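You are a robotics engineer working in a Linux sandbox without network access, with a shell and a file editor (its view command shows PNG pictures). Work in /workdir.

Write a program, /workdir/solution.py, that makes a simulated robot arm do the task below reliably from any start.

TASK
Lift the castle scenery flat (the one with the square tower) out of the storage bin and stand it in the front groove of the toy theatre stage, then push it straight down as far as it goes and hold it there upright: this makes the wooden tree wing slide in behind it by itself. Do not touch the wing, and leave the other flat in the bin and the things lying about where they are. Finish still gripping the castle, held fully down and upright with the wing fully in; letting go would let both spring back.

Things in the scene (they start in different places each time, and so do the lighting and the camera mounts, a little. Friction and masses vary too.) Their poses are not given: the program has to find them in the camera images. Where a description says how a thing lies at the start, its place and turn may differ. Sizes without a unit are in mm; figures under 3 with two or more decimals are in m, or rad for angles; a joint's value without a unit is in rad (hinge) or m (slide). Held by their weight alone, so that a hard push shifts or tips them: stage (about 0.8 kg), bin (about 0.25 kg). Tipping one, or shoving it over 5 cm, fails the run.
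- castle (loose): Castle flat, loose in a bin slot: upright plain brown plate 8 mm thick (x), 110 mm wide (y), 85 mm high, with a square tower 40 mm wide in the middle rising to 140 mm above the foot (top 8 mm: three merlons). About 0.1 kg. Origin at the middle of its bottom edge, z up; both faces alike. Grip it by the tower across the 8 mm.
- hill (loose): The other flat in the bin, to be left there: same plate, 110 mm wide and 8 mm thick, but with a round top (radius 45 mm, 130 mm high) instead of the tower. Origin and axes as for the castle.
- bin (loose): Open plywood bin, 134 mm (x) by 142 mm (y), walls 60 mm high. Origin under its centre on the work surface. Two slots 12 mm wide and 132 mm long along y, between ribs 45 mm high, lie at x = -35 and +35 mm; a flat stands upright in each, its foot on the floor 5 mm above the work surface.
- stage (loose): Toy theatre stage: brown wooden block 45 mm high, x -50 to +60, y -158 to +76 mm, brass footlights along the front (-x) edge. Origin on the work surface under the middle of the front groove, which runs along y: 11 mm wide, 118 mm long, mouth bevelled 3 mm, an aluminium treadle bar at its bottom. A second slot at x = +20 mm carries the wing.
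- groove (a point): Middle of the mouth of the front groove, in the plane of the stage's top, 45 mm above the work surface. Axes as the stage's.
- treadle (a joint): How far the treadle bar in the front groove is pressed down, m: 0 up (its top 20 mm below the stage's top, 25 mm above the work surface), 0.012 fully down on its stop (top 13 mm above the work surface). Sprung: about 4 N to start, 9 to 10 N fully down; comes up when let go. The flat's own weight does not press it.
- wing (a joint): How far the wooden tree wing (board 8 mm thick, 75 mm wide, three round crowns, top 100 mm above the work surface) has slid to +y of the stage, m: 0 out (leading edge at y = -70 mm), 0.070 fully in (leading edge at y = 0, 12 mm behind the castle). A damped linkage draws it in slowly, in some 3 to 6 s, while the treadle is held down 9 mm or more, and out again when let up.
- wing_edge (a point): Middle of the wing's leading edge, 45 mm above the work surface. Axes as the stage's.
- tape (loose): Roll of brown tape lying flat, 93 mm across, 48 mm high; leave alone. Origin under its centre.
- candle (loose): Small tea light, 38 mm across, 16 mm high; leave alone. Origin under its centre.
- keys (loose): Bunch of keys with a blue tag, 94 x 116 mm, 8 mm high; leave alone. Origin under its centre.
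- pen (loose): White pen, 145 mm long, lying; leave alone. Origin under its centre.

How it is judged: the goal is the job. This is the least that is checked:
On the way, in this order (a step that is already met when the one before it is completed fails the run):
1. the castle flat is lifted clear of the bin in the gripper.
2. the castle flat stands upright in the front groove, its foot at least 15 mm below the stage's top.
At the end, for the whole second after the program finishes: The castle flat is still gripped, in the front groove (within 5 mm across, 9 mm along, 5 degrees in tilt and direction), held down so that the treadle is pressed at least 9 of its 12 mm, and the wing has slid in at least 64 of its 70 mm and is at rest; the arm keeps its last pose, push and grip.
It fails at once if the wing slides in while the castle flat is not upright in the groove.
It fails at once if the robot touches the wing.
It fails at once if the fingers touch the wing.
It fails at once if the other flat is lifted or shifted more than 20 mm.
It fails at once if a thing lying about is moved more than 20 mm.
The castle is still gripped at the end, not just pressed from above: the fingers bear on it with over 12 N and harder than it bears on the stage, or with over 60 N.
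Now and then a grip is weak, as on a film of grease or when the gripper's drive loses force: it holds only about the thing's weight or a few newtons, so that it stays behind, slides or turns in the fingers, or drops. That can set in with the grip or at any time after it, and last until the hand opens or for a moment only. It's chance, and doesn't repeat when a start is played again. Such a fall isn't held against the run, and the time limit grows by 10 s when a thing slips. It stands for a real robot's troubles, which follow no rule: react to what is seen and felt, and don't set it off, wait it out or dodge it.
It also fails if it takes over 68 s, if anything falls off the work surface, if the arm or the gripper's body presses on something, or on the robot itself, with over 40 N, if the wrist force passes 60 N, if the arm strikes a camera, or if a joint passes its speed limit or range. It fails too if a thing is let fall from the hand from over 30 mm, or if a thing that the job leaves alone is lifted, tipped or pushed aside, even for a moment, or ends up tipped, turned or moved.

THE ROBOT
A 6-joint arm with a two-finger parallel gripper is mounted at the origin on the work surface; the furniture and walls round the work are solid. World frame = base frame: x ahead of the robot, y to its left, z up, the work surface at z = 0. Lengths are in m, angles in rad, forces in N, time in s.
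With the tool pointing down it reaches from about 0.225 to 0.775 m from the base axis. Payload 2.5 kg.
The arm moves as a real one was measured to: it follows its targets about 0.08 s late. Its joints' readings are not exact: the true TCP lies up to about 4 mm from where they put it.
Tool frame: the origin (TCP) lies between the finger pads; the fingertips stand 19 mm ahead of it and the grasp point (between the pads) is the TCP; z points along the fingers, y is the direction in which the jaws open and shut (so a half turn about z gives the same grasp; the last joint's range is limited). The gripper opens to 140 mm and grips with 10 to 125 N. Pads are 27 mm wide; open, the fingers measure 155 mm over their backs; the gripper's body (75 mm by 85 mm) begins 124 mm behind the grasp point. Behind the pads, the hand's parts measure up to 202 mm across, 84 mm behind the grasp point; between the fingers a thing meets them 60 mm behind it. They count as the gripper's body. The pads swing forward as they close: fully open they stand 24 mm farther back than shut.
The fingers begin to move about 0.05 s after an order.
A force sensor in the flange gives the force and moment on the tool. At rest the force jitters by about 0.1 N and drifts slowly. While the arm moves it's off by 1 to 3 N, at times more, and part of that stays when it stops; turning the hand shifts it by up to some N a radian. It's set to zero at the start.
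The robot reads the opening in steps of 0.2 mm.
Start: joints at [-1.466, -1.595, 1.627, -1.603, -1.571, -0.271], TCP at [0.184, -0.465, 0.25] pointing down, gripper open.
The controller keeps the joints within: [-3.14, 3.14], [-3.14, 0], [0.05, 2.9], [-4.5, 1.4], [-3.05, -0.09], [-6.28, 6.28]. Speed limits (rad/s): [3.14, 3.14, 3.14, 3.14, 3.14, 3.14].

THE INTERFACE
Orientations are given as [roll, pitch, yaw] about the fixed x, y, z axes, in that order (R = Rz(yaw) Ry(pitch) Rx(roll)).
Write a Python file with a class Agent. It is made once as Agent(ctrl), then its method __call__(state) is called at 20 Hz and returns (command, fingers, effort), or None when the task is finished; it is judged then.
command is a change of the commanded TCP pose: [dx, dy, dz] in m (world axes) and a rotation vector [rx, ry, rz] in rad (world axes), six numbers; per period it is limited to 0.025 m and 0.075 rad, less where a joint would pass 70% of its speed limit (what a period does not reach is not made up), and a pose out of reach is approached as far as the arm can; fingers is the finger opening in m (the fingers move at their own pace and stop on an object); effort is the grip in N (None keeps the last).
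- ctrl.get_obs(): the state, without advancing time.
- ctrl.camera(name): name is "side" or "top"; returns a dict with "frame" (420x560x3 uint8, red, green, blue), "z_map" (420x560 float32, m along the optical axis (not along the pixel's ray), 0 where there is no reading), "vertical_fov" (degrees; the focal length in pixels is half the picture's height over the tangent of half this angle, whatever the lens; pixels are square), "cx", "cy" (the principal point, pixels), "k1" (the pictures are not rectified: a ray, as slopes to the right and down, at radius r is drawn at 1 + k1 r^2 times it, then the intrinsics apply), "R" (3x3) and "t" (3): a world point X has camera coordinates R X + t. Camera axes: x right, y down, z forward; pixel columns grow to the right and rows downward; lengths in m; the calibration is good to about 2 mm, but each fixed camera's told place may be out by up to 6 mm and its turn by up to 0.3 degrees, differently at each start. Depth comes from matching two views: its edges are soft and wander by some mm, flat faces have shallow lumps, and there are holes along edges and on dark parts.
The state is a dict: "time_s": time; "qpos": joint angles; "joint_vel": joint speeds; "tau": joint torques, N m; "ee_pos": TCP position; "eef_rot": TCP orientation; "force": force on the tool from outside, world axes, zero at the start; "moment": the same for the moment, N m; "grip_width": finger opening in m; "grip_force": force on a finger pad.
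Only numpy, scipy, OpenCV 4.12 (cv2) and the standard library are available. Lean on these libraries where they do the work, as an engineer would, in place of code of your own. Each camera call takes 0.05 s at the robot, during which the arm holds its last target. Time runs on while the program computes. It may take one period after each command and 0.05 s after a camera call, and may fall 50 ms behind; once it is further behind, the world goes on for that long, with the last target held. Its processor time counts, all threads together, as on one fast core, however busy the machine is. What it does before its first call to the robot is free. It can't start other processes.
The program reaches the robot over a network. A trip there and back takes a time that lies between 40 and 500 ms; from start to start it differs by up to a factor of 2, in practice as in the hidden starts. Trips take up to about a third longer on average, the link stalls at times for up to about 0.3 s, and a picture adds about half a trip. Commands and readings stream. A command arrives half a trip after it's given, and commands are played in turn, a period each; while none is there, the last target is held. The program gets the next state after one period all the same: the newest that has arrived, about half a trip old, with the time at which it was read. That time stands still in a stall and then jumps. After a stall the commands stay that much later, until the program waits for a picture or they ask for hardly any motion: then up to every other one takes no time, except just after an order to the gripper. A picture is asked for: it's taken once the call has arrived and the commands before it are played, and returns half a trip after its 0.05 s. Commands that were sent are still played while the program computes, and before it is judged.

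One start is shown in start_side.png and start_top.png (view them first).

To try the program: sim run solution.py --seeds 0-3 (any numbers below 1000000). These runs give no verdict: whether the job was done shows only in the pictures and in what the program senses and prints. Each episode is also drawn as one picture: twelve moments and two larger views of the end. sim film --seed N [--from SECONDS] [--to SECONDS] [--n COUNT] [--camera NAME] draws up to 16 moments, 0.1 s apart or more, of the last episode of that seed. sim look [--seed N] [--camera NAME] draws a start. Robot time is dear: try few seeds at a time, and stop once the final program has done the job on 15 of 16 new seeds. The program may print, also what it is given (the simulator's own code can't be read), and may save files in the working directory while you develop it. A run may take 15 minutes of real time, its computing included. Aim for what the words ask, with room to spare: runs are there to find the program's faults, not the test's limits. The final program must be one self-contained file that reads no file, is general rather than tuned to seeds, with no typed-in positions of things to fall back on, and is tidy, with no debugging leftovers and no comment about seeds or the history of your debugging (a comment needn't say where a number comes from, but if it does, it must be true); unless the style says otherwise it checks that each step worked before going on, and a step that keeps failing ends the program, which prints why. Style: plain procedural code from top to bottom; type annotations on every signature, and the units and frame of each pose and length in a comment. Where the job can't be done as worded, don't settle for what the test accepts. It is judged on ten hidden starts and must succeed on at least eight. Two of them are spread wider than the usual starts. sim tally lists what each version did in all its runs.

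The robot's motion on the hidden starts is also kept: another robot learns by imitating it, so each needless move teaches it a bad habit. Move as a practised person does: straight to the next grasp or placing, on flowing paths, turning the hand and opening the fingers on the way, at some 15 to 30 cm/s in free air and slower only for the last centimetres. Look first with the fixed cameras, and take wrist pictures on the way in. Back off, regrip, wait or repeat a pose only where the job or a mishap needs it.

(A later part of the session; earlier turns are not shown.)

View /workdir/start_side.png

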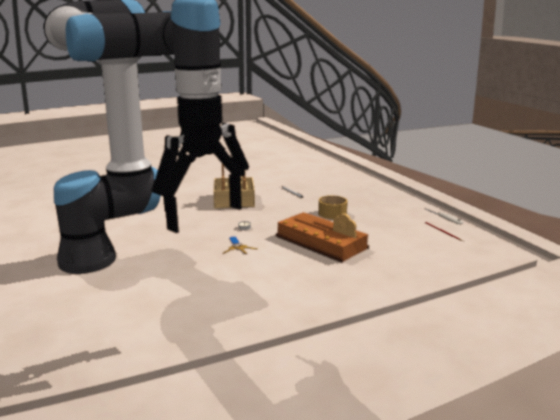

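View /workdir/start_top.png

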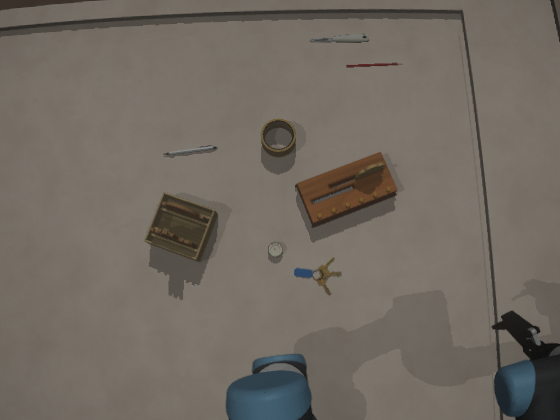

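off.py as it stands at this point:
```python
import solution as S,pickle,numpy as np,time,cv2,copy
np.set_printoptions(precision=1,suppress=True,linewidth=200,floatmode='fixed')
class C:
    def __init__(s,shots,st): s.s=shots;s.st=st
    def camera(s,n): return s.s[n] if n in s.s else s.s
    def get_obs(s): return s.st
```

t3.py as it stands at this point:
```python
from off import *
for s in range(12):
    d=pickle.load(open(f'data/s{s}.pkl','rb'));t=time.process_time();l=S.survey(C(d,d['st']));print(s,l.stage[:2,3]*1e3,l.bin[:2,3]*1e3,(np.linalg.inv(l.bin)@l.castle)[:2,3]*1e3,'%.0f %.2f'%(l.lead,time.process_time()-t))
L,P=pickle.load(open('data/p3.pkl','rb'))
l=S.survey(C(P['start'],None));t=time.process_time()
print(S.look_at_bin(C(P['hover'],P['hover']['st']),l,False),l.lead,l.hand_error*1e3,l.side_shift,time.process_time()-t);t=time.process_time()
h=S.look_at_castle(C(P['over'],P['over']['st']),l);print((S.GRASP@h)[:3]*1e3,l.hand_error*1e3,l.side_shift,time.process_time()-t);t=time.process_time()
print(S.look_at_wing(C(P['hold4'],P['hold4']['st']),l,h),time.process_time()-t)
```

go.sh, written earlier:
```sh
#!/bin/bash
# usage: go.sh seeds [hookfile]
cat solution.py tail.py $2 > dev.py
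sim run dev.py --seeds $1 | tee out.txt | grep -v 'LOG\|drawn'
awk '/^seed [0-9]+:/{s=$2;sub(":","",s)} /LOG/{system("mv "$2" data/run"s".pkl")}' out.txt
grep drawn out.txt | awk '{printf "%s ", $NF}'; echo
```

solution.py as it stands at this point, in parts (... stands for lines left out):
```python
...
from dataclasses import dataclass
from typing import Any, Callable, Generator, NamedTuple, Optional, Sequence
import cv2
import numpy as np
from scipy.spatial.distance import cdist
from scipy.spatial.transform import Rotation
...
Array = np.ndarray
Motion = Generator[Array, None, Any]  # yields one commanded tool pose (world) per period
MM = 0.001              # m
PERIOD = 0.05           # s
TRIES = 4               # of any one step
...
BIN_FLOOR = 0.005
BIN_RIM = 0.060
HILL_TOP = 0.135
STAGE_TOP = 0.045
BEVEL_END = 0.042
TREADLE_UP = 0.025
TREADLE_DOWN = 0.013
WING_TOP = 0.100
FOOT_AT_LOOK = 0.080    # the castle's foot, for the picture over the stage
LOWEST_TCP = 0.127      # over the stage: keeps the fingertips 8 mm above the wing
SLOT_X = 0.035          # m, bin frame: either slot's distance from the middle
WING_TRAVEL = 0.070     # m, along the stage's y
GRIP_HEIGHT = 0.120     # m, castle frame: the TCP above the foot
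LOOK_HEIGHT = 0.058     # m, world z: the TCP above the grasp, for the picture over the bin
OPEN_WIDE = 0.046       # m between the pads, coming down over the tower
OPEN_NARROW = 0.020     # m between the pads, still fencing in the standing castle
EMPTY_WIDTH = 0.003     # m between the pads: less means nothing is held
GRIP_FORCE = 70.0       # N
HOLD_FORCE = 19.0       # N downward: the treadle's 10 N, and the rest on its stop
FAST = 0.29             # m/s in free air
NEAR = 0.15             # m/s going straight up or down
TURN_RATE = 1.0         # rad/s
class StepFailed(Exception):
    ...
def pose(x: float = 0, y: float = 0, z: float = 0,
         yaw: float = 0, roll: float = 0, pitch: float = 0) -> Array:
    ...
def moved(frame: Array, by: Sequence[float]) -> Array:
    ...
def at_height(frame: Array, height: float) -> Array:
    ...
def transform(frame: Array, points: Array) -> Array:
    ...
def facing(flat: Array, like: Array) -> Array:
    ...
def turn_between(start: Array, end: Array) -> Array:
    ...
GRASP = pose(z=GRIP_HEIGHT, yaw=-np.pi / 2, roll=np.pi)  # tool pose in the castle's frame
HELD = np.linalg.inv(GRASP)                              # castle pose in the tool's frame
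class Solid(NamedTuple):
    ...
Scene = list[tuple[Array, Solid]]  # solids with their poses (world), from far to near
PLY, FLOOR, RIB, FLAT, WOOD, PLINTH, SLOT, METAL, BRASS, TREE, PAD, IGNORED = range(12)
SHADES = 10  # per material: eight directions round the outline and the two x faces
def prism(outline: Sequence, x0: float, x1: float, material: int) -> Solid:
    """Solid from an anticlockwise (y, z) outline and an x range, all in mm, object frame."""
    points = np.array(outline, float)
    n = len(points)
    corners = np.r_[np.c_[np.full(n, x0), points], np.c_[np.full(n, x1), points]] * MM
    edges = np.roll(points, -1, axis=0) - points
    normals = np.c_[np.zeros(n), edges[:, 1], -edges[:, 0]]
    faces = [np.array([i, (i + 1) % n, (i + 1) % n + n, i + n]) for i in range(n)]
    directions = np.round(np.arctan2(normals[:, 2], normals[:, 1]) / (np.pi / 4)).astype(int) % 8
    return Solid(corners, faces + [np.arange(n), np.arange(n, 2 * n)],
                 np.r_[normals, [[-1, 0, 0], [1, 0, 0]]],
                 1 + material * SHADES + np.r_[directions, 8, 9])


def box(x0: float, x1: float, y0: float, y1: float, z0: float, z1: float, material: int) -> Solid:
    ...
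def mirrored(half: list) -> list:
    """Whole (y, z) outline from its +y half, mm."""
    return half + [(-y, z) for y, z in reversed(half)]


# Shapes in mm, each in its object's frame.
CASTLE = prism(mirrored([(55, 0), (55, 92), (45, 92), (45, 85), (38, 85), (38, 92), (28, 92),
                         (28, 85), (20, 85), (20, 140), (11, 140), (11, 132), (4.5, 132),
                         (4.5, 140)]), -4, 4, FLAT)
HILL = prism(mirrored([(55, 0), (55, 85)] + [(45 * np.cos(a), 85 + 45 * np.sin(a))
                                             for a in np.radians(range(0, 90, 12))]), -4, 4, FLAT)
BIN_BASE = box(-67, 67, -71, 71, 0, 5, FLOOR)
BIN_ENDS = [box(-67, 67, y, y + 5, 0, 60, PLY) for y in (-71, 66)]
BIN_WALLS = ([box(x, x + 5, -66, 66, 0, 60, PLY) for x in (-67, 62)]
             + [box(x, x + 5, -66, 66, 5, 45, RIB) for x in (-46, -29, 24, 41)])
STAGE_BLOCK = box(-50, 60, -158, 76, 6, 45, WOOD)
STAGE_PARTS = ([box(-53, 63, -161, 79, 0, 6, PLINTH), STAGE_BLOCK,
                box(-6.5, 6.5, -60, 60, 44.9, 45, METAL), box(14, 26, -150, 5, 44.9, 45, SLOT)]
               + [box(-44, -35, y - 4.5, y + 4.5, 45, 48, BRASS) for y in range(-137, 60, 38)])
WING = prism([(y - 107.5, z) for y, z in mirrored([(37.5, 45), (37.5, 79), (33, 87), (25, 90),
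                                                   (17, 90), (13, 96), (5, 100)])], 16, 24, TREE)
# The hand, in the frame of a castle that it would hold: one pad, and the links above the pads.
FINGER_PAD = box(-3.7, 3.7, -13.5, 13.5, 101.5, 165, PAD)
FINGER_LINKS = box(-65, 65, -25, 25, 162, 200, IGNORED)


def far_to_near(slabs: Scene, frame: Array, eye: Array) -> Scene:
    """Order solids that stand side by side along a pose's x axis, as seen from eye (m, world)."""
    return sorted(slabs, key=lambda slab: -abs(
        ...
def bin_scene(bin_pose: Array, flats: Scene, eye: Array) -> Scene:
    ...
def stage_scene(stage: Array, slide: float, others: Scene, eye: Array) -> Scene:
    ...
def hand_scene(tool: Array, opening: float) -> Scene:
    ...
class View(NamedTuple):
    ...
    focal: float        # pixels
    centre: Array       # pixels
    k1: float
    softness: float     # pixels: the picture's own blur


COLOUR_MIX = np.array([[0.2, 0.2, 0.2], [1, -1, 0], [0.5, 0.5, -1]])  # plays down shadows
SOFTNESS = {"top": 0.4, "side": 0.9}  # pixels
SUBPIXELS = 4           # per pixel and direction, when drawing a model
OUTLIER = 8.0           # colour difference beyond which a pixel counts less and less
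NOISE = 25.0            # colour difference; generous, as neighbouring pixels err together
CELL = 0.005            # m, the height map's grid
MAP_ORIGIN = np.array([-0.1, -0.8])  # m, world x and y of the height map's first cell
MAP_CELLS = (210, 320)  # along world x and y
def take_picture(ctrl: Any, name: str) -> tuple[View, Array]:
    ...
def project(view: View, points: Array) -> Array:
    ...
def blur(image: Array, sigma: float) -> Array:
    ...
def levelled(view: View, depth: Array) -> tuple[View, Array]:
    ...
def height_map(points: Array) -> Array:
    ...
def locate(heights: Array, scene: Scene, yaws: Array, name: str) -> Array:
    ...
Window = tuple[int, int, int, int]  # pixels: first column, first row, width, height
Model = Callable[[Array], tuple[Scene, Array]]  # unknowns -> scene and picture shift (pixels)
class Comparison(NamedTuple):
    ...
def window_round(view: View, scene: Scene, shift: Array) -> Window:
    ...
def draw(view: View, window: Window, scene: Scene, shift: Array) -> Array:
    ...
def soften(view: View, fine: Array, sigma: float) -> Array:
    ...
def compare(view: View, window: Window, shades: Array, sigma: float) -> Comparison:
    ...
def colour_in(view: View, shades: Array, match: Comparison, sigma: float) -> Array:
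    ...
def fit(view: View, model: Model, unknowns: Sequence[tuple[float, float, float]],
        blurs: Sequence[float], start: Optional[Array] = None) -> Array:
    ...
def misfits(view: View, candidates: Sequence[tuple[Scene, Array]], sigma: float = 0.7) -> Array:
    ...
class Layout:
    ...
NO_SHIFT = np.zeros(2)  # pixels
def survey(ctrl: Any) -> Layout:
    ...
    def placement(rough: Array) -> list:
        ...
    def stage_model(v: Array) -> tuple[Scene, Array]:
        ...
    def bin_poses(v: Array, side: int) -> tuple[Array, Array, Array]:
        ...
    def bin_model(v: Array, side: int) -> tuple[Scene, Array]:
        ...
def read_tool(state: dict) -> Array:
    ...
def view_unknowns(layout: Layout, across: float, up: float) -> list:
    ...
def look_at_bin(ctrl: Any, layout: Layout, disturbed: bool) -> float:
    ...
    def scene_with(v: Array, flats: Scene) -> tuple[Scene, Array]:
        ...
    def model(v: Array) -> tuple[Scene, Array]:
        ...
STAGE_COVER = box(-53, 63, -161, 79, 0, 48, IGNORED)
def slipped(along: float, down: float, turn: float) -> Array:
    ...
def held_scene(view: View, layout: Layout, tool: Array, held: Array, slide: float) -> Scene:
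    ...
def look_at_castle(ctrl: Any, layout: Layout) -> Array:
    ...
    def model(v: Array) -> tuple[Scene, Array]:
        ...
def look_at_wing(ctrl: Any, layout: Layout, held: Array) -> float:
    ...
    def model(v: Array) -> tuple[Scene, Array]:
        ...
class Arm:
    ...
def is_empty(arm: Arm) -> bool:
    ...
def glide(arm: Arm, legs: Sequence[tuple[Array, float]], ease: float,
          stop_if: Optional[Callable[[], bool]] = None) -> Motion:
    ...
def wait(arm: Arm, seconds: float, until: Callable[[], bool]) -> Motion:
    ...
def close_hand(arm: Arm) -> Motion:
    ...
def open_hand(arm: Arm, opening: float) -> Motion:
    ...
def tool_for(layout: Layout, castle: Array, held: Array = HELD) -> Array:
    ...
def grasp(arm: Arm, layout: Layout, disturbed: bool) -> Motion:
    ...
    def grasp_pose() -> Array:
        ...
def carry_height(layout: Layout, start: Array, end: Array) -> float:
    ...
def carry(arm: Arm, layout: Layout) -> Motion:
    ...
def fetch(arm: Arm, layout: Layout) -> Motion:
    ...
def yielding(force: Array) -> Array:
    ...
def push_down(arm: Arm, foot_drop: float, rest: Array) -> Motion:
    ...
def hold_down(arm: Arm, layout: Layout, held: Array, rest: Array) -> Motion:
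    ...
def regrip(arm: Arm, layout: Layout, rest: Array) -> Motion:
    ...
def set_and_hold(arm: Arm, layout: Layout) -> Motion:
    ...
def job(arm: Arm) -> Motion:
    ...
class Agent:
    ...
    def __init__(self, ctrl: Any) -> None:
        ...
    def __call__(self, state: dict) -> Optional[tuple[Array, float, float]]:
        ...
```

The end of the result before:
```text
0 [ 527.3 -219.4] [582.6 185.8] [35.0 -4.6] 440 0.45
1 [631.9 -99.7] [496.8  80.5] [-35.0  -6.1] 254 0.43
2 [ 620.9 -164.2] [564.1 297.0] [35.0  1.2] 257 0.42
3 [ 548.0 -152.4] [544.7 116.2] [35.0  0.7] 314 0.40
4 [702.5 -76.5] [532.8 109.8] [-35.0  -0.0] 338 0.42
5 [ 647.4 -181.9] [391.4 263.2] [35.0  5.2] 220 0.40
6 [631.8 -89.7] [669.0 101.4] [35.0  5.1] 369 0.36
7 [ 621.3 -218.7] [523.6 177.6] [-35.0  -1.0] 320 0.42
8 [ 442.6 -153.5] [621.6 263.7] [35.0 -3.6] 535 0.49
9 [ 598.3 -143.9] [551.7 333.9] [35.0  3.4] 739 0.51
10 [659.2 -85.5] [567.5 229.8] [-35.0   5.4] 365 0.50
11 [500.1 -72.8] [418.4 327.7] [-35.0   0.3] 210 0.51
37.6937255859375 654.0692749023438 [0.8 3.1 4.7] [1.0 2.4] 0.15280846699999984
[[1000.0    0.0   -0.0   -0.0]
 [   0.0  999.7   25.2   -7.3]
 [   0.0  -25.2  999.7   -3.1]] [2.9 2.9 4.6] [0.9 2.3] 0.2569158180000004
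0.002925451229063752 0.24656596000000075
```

```bash
cd /workdir; cat >> off.py <<'E'
IM=[]
_fit=S.fit
def fit(view,model,*a,**k):
    v=_fit(view,model,*a,**k)
    w=S.window_round(view,*model(v));sh=S.draw(view,w,*model(v));m=S.compare(view,w,sh,.5)
    inv=np.linalg.inv(S.COLOUR_MIX);x,y,W,H=w
    a=cv2.transform(view.image[y:y+H,x:x+W],inv);b=cv2.transform(S.colour_in(view,sh,m,.3).reshape(H,W,3),inv)
    up=lambda i:cv2.resize(np.clip(i*1.3,0,255).astype(np.uint8)[...,::-1],None,fx=4,fy=4,interpolation=cv2.INTER_CUBIC)
    A=up(a);mat=(sh.astype(int)+9)//10;e=(mat!=np.roll(mat,1,0))|(mat!=np.roll(mat,1,1));A[e]=A[e]*.5+np.array([0,127,0])
    IM.append((A,up(b)));fit.v=v;return v
S.fit=fit
def sheet(ims,n,name='a.png'):
    H=max(i.shape[0] for i in ims);W=max(i.shape[1] for i in ims);o=np.zeros((H*-(-len(ims)//n),W*n,3),np.uint8)
    for k,i in enumerate(ims): o[k//n*H:k//n*H+i.shape[0],k%n*W:k%n*W+i.shape[1]]=i
    cv2.imwrite(name,o)
E
cat > t3.py <<'E'
from off import *
L,P=pickle.load(open('data/p3.pkl','rb'))
l=S.survey(C(P['start'],None));IM.clear()
print(S.look_at_bin(C(P['hover'],P['hover']['st']),l,False),l.lead,l.hand_error*1e3,l.side_shift)
h=S.look_at_castle(C(P['over'],P['over']['st']),l);print((S.GRASP@h)[:3,3]*1e3,l.hand_error*1e3,l.side_shift)
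print(S.look_at_wing(C(P['hold4'],P['hold4']['st']),l,h))
sheet([a for a,b in IM]+[b for a,b in IM],3)
E
OPENBLAS_NUM_THREADS=1 python3 t3.py
```

View /workdir/a.png

```text
37.6937255859375 654.0692749023438 [0.8 3.1 4.7] [1.0 2.4]
[-0.0 -7.3 -3.1] [2.9 2.9 4.6] [0.9 2.3]
0.002925451229063752
```

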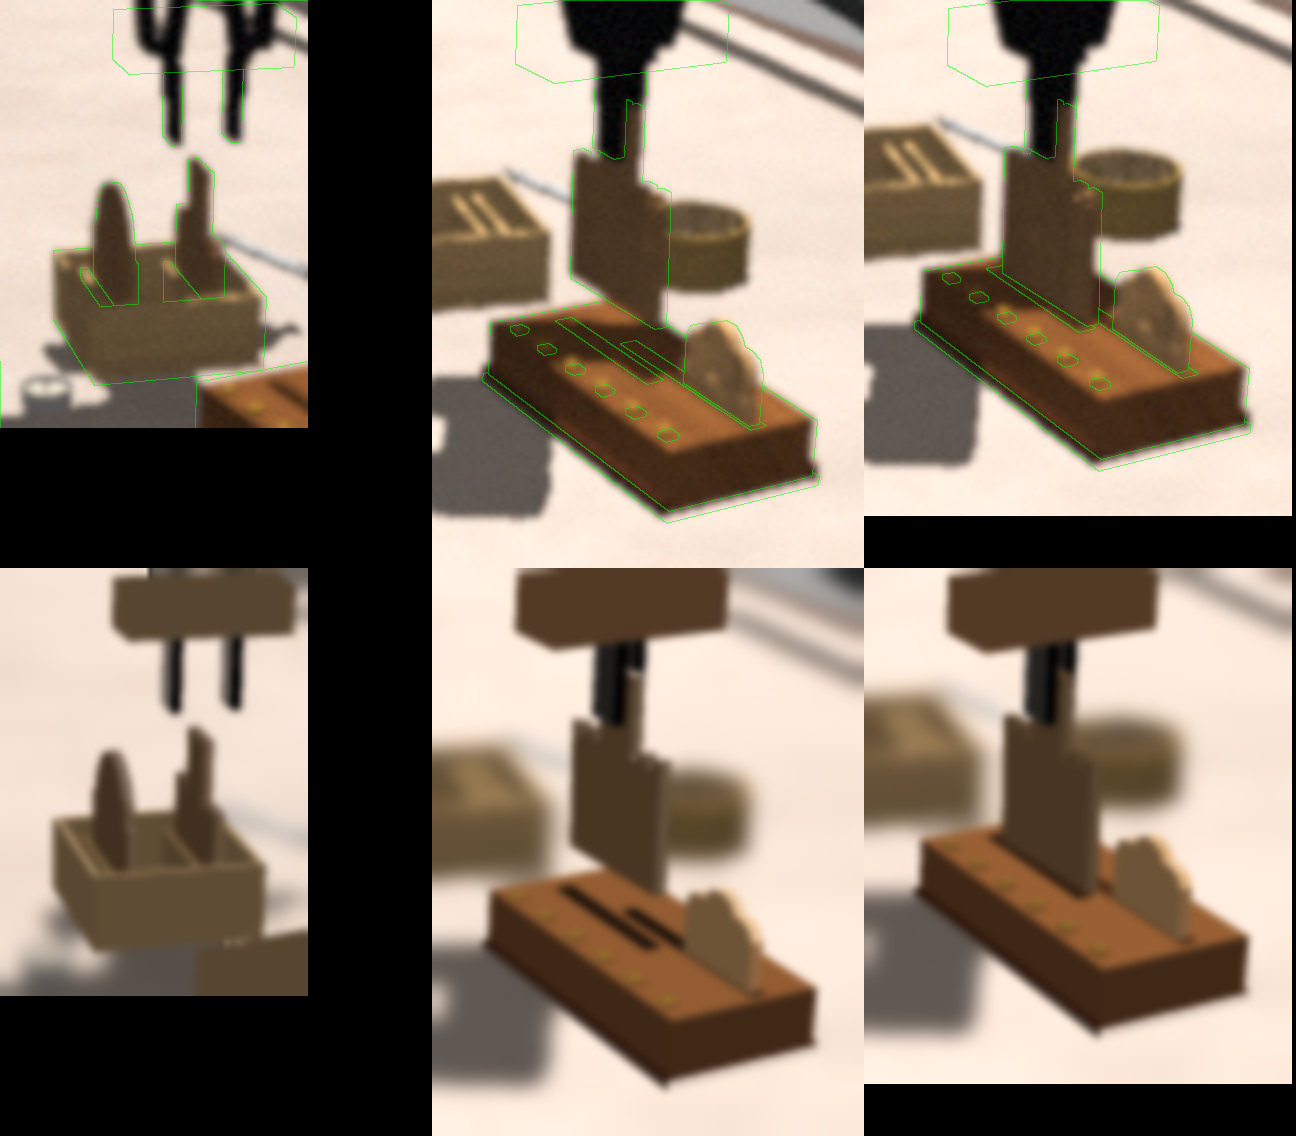

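```bash
cd /workdir; cat > t4.py <<'E'
from off import *
import off
S.fit=off._fit
D=[pickle.load(open(f'data/s{s}.pkl','rb')) for s in range(12)]
Ls=[S.survey(C(d,None)) for d in D]
def views(gamma,soft,cam='side'):
    out=[]
    for d in D:
        sh=dict(d[cam]);f=sh['frame']/255.;sh['frame']=f**gamma*255/ (gamma*.5**(gamma-1))
        out.append(S.take_picture(C({cam:sh},None),cam)[0]._replace(softness=soft))
    return out
sh0=[np.zeros(2)]*12
def score(V,idx=(0,1,2,3,5,7,8,9,10,11)):
    tot=0
    for i in idx:
        m=lambda v:(S.stage_scene(Ls[i].stage,0,[],V[i].eye),v)
        sh0[i]=S.fit(V[i],m,[(0,5,.4)]*2,(.7,) if sh0[i].any() else (3,1.5,.7),sh0[i]);tot+=S.misfits(V[i],[m(sh0[i])])[0]
    return round(tot)
for soft in(.6,.9,1.2): print('soft',soft,score(views(1,soft)))
V=views(1,.9);print(np.array(sh0))
for w in(0,1,2,3,4):
  r=[]
  for h in(3,5,8,12):
    S.STAGE_PARTS[0]=S.box(-50-w,60+w,-158-w,76+w,0,h,S.PLINTH);S.STAGE_PARTS[1]=S.box(-50,60,-158,76,h,45,S.WOOD);r.append(score(V))
  print('plinth',w,r)
A=[]
for i in(1,9,8,3):
    y,z=np.meshgrid(np.arange(-165,-50,.25),np.arange(115,35,-.25));P=np.c_[0*y.ravel()+20,y.ravel(),z.ravel()]*1e-3
    px=(S.project(V[i],S.transform(Ls[i].stage,P))+sh0[i]).reshape(*y.shape,2).astype(np.float32)
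    im=cv2.remap(D[i]['side']['frame'][...,::-1].copy(),px[...,0],px[...,1],cv2.INTER_CUBIC)
    c=S.WING.corners[:len(S.WING.corners)//2]*1e3;cv2.polylines(im,[np.int32(np.c_[(c[:,1]+165)*4,(115-c[:,2])*4])],True,(0,255,0));A.append(im)
sheet(A,4)
# pads in the start pictures
tool=S.read_tool(D[0]['st'])
def padscore(V,th,tip,wd=13.5,show=False):
    p=S.box(-th/2,th/2,-wd,wd,120-tip,185,S.PAD);p=p._replace(shades=p.shades*0+p.shades[0]);tot=0;o=[]
    for i in range(12):
        f=tool@S.HELD;m=lambda v:([(f@S.pose(x=.07+th/2e3),p),(f,S.box(40,130,-25,25,178,215,S.IGNORED))],v)
        v=S.fit(V[i],m,[(0,5,.4)]*2,(3,1.5,.7));tot+=S.misfits(V[i],[m(v)])[0];o.append(v)
    return round(tot),np.mean(o,0),np.std(o,0)
for g in(1,2.2):
  V=views(g,.9)
  for th in(5,6,7.5,9): print(g,th,[padscore(V,th,-5,w) for w in(12,13.5)])
E
OPENBLAS_NUM_THREADS=1 python3 t4.py
```

View /workdir/a.png

```text
soft 0.6 11204
soft 0.9 9837
soft 1.2 10580
[[-2.1  1.7]
 [ 3.6  1.7]
 [-1.2 -2.0]
 [ 0.4  2.1]
 [ 0.0  0.0]
 [-1.0 -1.1]
 [ 0.0  0.0]
 [-0.9 -0.1]
 [ 0.9  1.8]
 [-4.4  1.2]
 [-2.4 -1.5]
 [ 0.9 -1.8]]
plinth 0 [10761, 10916, 11419, 12286]
plinth 1 [10214, 10334, 10905, 11425]
plinth 2 [9925, 9829, 10223, 10830]
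plinth 3 [9883, 9624, 9909, 10809]
plinth 4 [9896, 9518, 9937, 11427]
1 5 [(1978, array([ 1.5, -1.1]), array([1.4, 1.8])), (2128, array([ 1.4, -1.2]), array([1.5, 1.8]))]
1 6 [(1757, array([ 1.3, -1.1]), array([1.5, 1.8])), (2575, array([ 1.2, -1.2]), array([1.6, 1.8]))]
1 7.5 [(2023, array([ 1.0, -1.2]), array([1.5, 1.8])), (3297, array([ 0.8, -1.3]), array([1.6, 1.8]))]
1 9 [(2725, array([ 0.7, -1.3]), array([1.6, 1.8])), (4051, array([ 0.5, -1.3]), array([1.8, 1.9]))]
2.2 5 [(2781, array([ 1.2, -0.3]), array([1.4, 2.1])), (2016, array([ 1.3, -0.4]), array([1.5, 2.2]))]
2.2 6 [(2419, array([ 1.1, -0.4]), array([1.5, 2.2])), (1884, array([ 1.2, -0.4]), array([1.5, 2.2]))]
2.2 7.5 [(2087, array([ 0.9, -0.4]), array([1.5, 2.2])), (2138, array([ 0.9, -0.5]), array([1.6, 2.2]))]
2.2 9 [(1967, array([ 0.6, -0.5]), array([1.5, 2.2])), (2788, array([ 0.6, -0.6]), array([1.6, 2.2]))]
```

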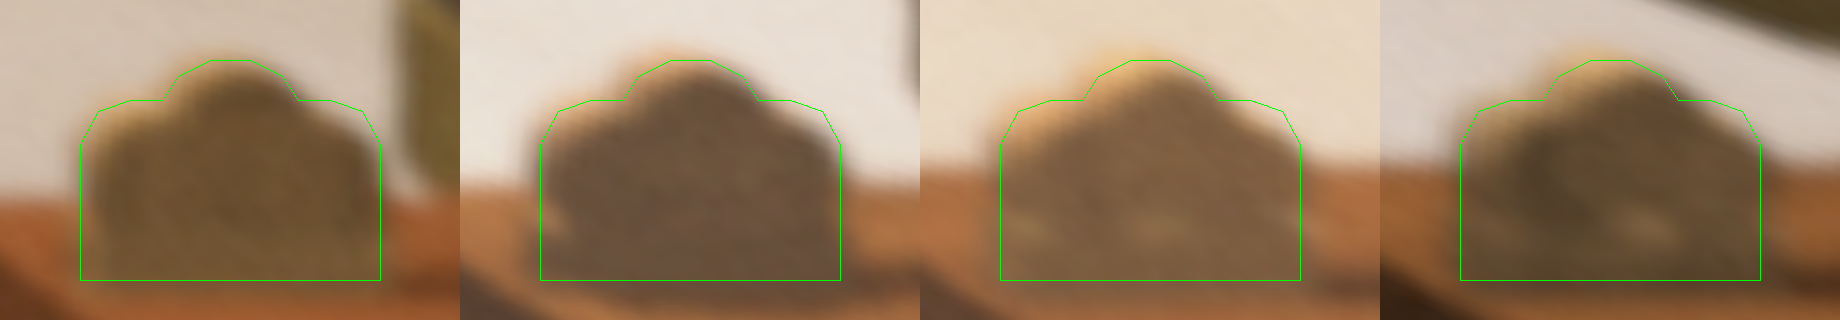

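```bash
cd /workdir; python3 - <<'E'
s=open('solution.py').read()
a=s.index("WING = prism(");b=s.index("# The hand, in")
s=s[:a]+'''WING = prism([(y - 107.5, z) for y, z in mirrored([(37.5, 45), (37.5, 74), (33, 82), (25, 86),
                                                   (18, 88), (13, 96), (5, 100)])], 16, 24, TREE)
'''+s[b:]
s=s.replace("76, 6, 45, WOOD","76, 5, 45, WOOD").replace("box(-53, 63, -161, 79, 0, 6, PLINTH)","box(-54, 64, -162, 80, 0, 5, PLINTH)")
open('solution.py','w').write(s)
s=open('t4.py').read()
s=s[:s.index("for soft in")]+'''
for cam,sf in(('side',(.6,.75,.9,1.05)),('top',(.1,.3,.5))):
 for g in(1,1.6,2.2):
  V=views(g,sf[-2],cam);r=[];sh0=[np.zeros(2)]*12
  for w in(-2,-1,0,1,0):
    S.STAGE_PARTS[0]=S.box(-54-w,64+w,-162-w,80+w,-w,5,S.PLINTH);S.STAGE_PARTS[1]=S.box(-50-w,60+w,-158-w,76+w,5,45+w*.4,S.WOOD);r.append(score(V))
  print(cam,g,r[:4],[score(views(g,x,cam)) for x in sf],np.mean(sh0,0))
'''
open('t4.py','w').write(s)
E
OPENBLAS_NUM_THREADS=1 python3 t4.py
```

```text
side 1 [12256, 9455, 9283, 11459] [10266, 9550, 9294, 9408] [-0.5  0.2]
side 1.6 [14744, 11739, 10225, 11975] [11256, 10570, 10290, 10385] [-0.5  0.1]
side 2.2 [18358, 14961, 13405, 14339] [14183, 13455, 13277, 13600] [-0.5 -0.0]
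top 1 [17529, 14025, 12232, 14621] [12719, 12412, 12149] [-0.4  0.0]
top 1.6 [11986, 9593, 8240, 9457] [8508, 8292, 7951] [-0.3  0.0]
top 2.2 [8544, 6915, 5887, 6409] [6138, 5942, 5671] [-0.3 -0.0]
```

```bash
cd /workdir; python3 - <<'E'
s=open('solution.py').read()
s=s.replace("FINGER_PAD = box(-3.7, 3.7, -13.5, 13.5, 101.5, 165, PAD)","FINGER_PAD = box(-3.2, 3.2, -12, 12, 103.5, 165, PAD)")
s=s.replace("""    return Solid(corners, faces + [np.arange(n), np.arange(n, 2 * n)],
                 np.r_[normals, [[-1, 0, 0], [1, 0, 0]]],
                 1 + material * SHADES + np.r_[directions, 8, 9])""","""    lit = np.r_[directions, 8, 9] * (material != PAD)  # the pads are black from every side
    return Solid(corners, faces + [np.arange(n), np.arange(n, 2 * n)],
                 np.r_[normals, [[-1, 0, 0], [1, 0, 0]]], 1 + material * SHADES + lit)""")
s=s.replace('"top": 0.4','"top": 0.5')
open('solution.py','w').write(s)
E
OPENBLAS_NUM_THREADS=1 python3 t3.py; ./go.sh 0-3
```

```text
45.87432861328125 653.1625366210938 [2.4 2.4 2.6] [1.0 2.6]
[ 0.0 -4.5 -0.9] [3.1 0.3 2.2] [0.8 2.1]
0.0011842317361614812
seed 0: ran (67.31 s, 8.82 s of it while the program computed)
  peaks (forces smoothed over 0.04 s; joint_speed as a share of its limit): {'wrist_N': 26.49, 'joint_speed': 0.25}
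  printed:
    0.17 survey bin [582.5 185.8] 10 stage [ 527.4 -219.4] -20 lead 459 err [0.0 0.0 0.0] shift [0.0 0.0] cpu 0.49
    4.38 look_at_bin 169.90557861328125 lead 1201 err [6.2 3.1 0.7] shift [-1.6  0.9] cpu 0.17
    5.74 grasp True Fmax [2.4 2.1 2.0] F [ 2.5 -0.1  0.4] M [  1.6 -23.8  -0.9] z 124.5 w 5.5 g 68 gmin 0
    9.26 carry True Fmax [5.5 5.6 2.5] F [ 4.7 -3.0 -1.2] M [-11.6 -15.7   0.8] z 201.8 w 5.5 g 68 gmin 68
    9.45 look_at_castle foot [-3.5  2.5] roll -0.8 lead 1201 err [7.3 4.0 0.9] shift [-1.5  2.0] cpu 0.24
    12.94 push_down down Fmax [ 5.4  3.5 10.3] F [ 4.0  0.1 13.8] M [75.3 29.8 -2.5] z 132.0 w 5.5 g 70 gmin 68
    15.68 wing 48.3
    16.54 wing 49.6
    17.28 wing 49.5
    18.07 wing 49.0
    18.87 wing 52.5
    19.65 wing 52.6
    20.43 wing 52.4
    21.19 wing 52.5
    22.00 wing 52.4
    22.78 wing 52.4
    23.03 hold_down False Fmax [ 4.8  1.5 16.2] F [ 3.9 -1.3 15.8] M [26.4 32.4 -0.8] z 131.9 w 5.5 g 70 gmin 69
    The castle did not stay down; gripping again.
    25.03 regrip None Fmax [ 5.9  4.0 16.1] F [ 4.9 -3.0 -0.5] M [-18.1 -18.5   1.1] z 144.2 w 5.8 g 70 gmin 0
    27.12 push_down down Fmax [ 5.4  3.1 12.3] F [ 1.4 -0.2 22.2] M [115.4 130.9   1.8] z 132.0 w 5.8 g 71 gmin 68
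    29.89 wing 49.9
    30.70 wing 49.9
    31.45 wing 50.1
    32.31 wing 49.9
    33.09 wing 50.7
    33.86 wing 50.7
    34.75 wing 50.1
    35.57 wing 49.7
    36.34 wing 50.2
    37.14 wing 48.7
    37.40 hold_down False Fmax [ 3.6  2.2 26.4] F [ 3.4 -1.9 20.4] M [43.6 50.4  1.0] z 132.0 w 5.8 g 71 gmin 71
    The castle did not stay down; gripping again.
    39.15 regrip None Fmax [ 6.1  4.7 20.6] F [ 5.1 -2.4  2.1] M [-12.4 -11.6   1.4] z 144.1 w 5.8 g 68 gmin 0
    40.54 push_down down Fmax [ 5.1  2.5 10.6] F [ 2.7 -1.4 15.3] M [57.8 70.7  2.2] z 132.1 w 5.8 g 70 gmin 68
    43.29 wing 50.0
    44.16 wing 51.0
    44.96 wing 50.1
    45.83 wing 51.9
    46.63 wing 49.1
    47.42 wing 51.8
    48.23 wing 50.8
    49.03 wing 50.5
    49.78 wing 49.1
    50.59 wing 50.7
    50.73 hold_down False Fmax [ 3.6  2.2 21.8] F [ 3.1 -1.9 19.0] M [25.4 47.5  1.8] z 132.0 w 5.8 g 70 gmin 70
    The castle did not stay down; gripping again.
    52.48 regrip None Fmax [ 5.8  4.0 19.0] F [ 5.2 -3.9  2.0] M [-15.9  -9.9  -0.4] z 144.1 w 5.8 g 68 gmin 0
    53.77 push_down down Fmax [ 5.2  3.9 12.1] F [ 2.4 -1.3 15.8] M [60.6 77.7  1.3] z 132.1 w 5.8 g 70 gmin 68
    56.53 wing 50.0
    57.37 wing 49.8
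    58.18 wing 51.4
    58.97 wing 50.2
    59.77 wing 51.1
    60.53 wing 49.7
    61.32 wing 50.0
    62.11 wing 49.8
    62.91 wing 50.8
    63.69 wing 50.8
    63.95 hold_down False Fmax [ 3.6  2.1 22.5] F [ 3.4 -2.0 19.4] M [34.5 41.4  1.1] z 132.0 w 5.8 g 70 gmin 70
    The castle did not stay down; gripping again.
    65.75 regrip None Fmax [ 6.1  3.9 19.7] F [ 4.7 -2.8  1.2] M [-5.3 -3.2  0.6] z 144.2 w 5.8 g 68 gmin 0
    Stopped: the castle cannot be held down in the groove.
seed 1: ran (16.46 s, 1.36 s of it while the program computed)
  peaks (forces smoothed over 0.04 s; joint_speed as a share of its limit): {'wrist_N': 18.18, 'joint_speed': 0.33}
  printed:
    0.14 survey bin [496.8  80.5] -9 stage [632.0 -99.7] 18 lead 225 err [0.0 0.0 0.0] shift [0.0 0.0] cpu 0.47
    3.72 look_at_bin 270.30670166015625 lead 712 err [-2.6  3.2  2.2] shift [3.4 1.6] cpu 0.18
    5.08 grasp True Fmax [3.2 3.3 1.8] F [-3.0 -1.2  2.3] M [-7.1 19.8 -3.1] z 123.0 w 5.8 g 68 gmin 0
    7.97 carry True Fmax [4.2 2.4 3.5] F [ 0.7 -0.2 -1.0] M [-2.6 -1.5  0.9] z 200.3 w 5.8 g 68 gmin 68
    8.20 look_at_castle foot [-2.7 -0.5] roll -0.3 lead 712 err [-1.4  4.2  1.6] shift [3.6 1.8] cpu 0.28
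    11.25 push_down down Fmax [ 2.1  2.4 11.0] F [-3.5  2.8 19.1] M [ 97.0 141.2  -1.4] z 135.4 w 5.3 g 70 gmin 11
    14.00 wing 72.0
    14.78 wing 71.9
    15.05 hold_down True Fmax [ 3.5  2.8 19.1] F [-1.8  1.1 16.0] M [36.9 58.8 -1.4] z 135.5 w 5.3 g 70 gmin 69
    Done: the castle is held down and the wing is in.
seed 2: ran (22.06 s, 1.43 s of it while the program computed)
  peaks (forces smoothed over 0.04 s; joint_speed as a share of its limit): {'wrist_N': 17.78, 'joint_speed': 0.32}
  printed:
    0.23 survey bin [564.1 297.1] -17 stage [ 621.0 -164.2] -16 lead 330 err [0.0 0.0 0.0] shift [0.0 0.0] cpu 0.48
    4.67 look_at_bin 137.060791015625 lead 483 err [1.6 0.0 2.6] shift [-1.2 -1.7] cpu 0.15
    6.06 grasp True Fmax [2.0 3.4 2.0] F [-0.4 -1.1  2.0] M [14.3 -8.6  1.3] z 122.6 w 5.8 g 68 gmin 0
    8.86 carry True Fmax [2.8 3.2 2.8] F [-1.0 -1.6 -1.2] M [-7.4 -0.1  1.9] z 200.6 w 5.5 g 68 gmin 16
    9.07 look_at_castle foot [ 1.9 -1.9] roll 1.0 lead 483 err [ 3.6 -0.1  2.8] shift [-1.2 -2.1] cpu 0.24
    12.32 push_down blocked Fmax [ 1.6  2.1 11.3] F [-1.3  0.4  9.0] M [40.8 34.9 -4.0] z 160.8 w 5.5 g 69 gmin 68
    The castle missed the groove; looking again.
    13.18 look_at_castle foot [-3.9 -3.4] roll -1.5 lead 483 err [ 4.5 -0.1  2.8] shift [-1.3 -2.1] cpu 0.24
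    16.99 push_down down Fmax [ 3.7  3.3 12.7] F [-3.6 -3.2 12.8] M [-1.0 97.5 12.2] z 133.9 w 5.5 g 70 gmin 68
    19.71 wing 67.7
    20.44 wing 67.8
    20.67 hold_down True Fmax [ 4.5  3.4 17.3] F [-2.8 -2.3 15.6] M [40.8 53.3  8.0] z 133.5 w 5.5 g 70 gmin 70
    Done: the castle is held down and the wing is in.
seed 3: ran (17.12 s, 1.34 s of it while the program computed)
  peaks (forces smoothed over 0.04 s; joint_speed as a share of its limit): {'wrist_N': 20.32, 'joint_speed': 0.3}
  printed:
    0.16 survey bin [544.7 116.2] -9 stage [ 548.2 -152.3] 3 lead 319 err [0.0 0.0 0.0] shift [0.0 0.0] cpu 0.46
    4.05 look_at_bin 43.4444580078125 lead 656 err [2.2 2.5 3.0] shift [1.0 2.6] cpu 0.17
    5.48 grasp True Fmax [1.7 2.3 2.3] F [ 0.7 -0.4  1.9] M [ 10.2 -10.5   1.1] z 122.2 w 5.8 g 68 gmin 0
    7.64 carry True Fmax [1.8 3.9 3.5] F [-0.1 -1.4 -2.0] M [-12.5   0.9   0.7] z 202.9 w 5.8 g 68 gmin 68
    7.92 look_at_castle foot [-3.4  0.3] roll -1.1 lead 656 err [4.4 2.8 2.6] shift [0.8 2.2] cpu 0.28
    11.77 push_down down Fmax [ 1.9  2.7 11.8] F [-2.2  2.6 14.4] M [93.1 82.6 -2.7] z 130.0 w 5.8 g 70 gmin 68
    14.53 wing 72.3
    15.42 wing 72.7
    15.70 hold_down True Fmax [ 3.0  3.4 19.1] F [-0.9  0.7 16.2] M [ 1.1 31.1 -1.4] z 129.8 w 5.8 g 70 gmin 70
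    Done: the castle is held down and the wing is in.
4 run
/workdir/pics/film_19_0.png /workdir/pics/film_19_1.png /workdir/pics/film_19_2.png /workdir/pics/film_19_3.png
```

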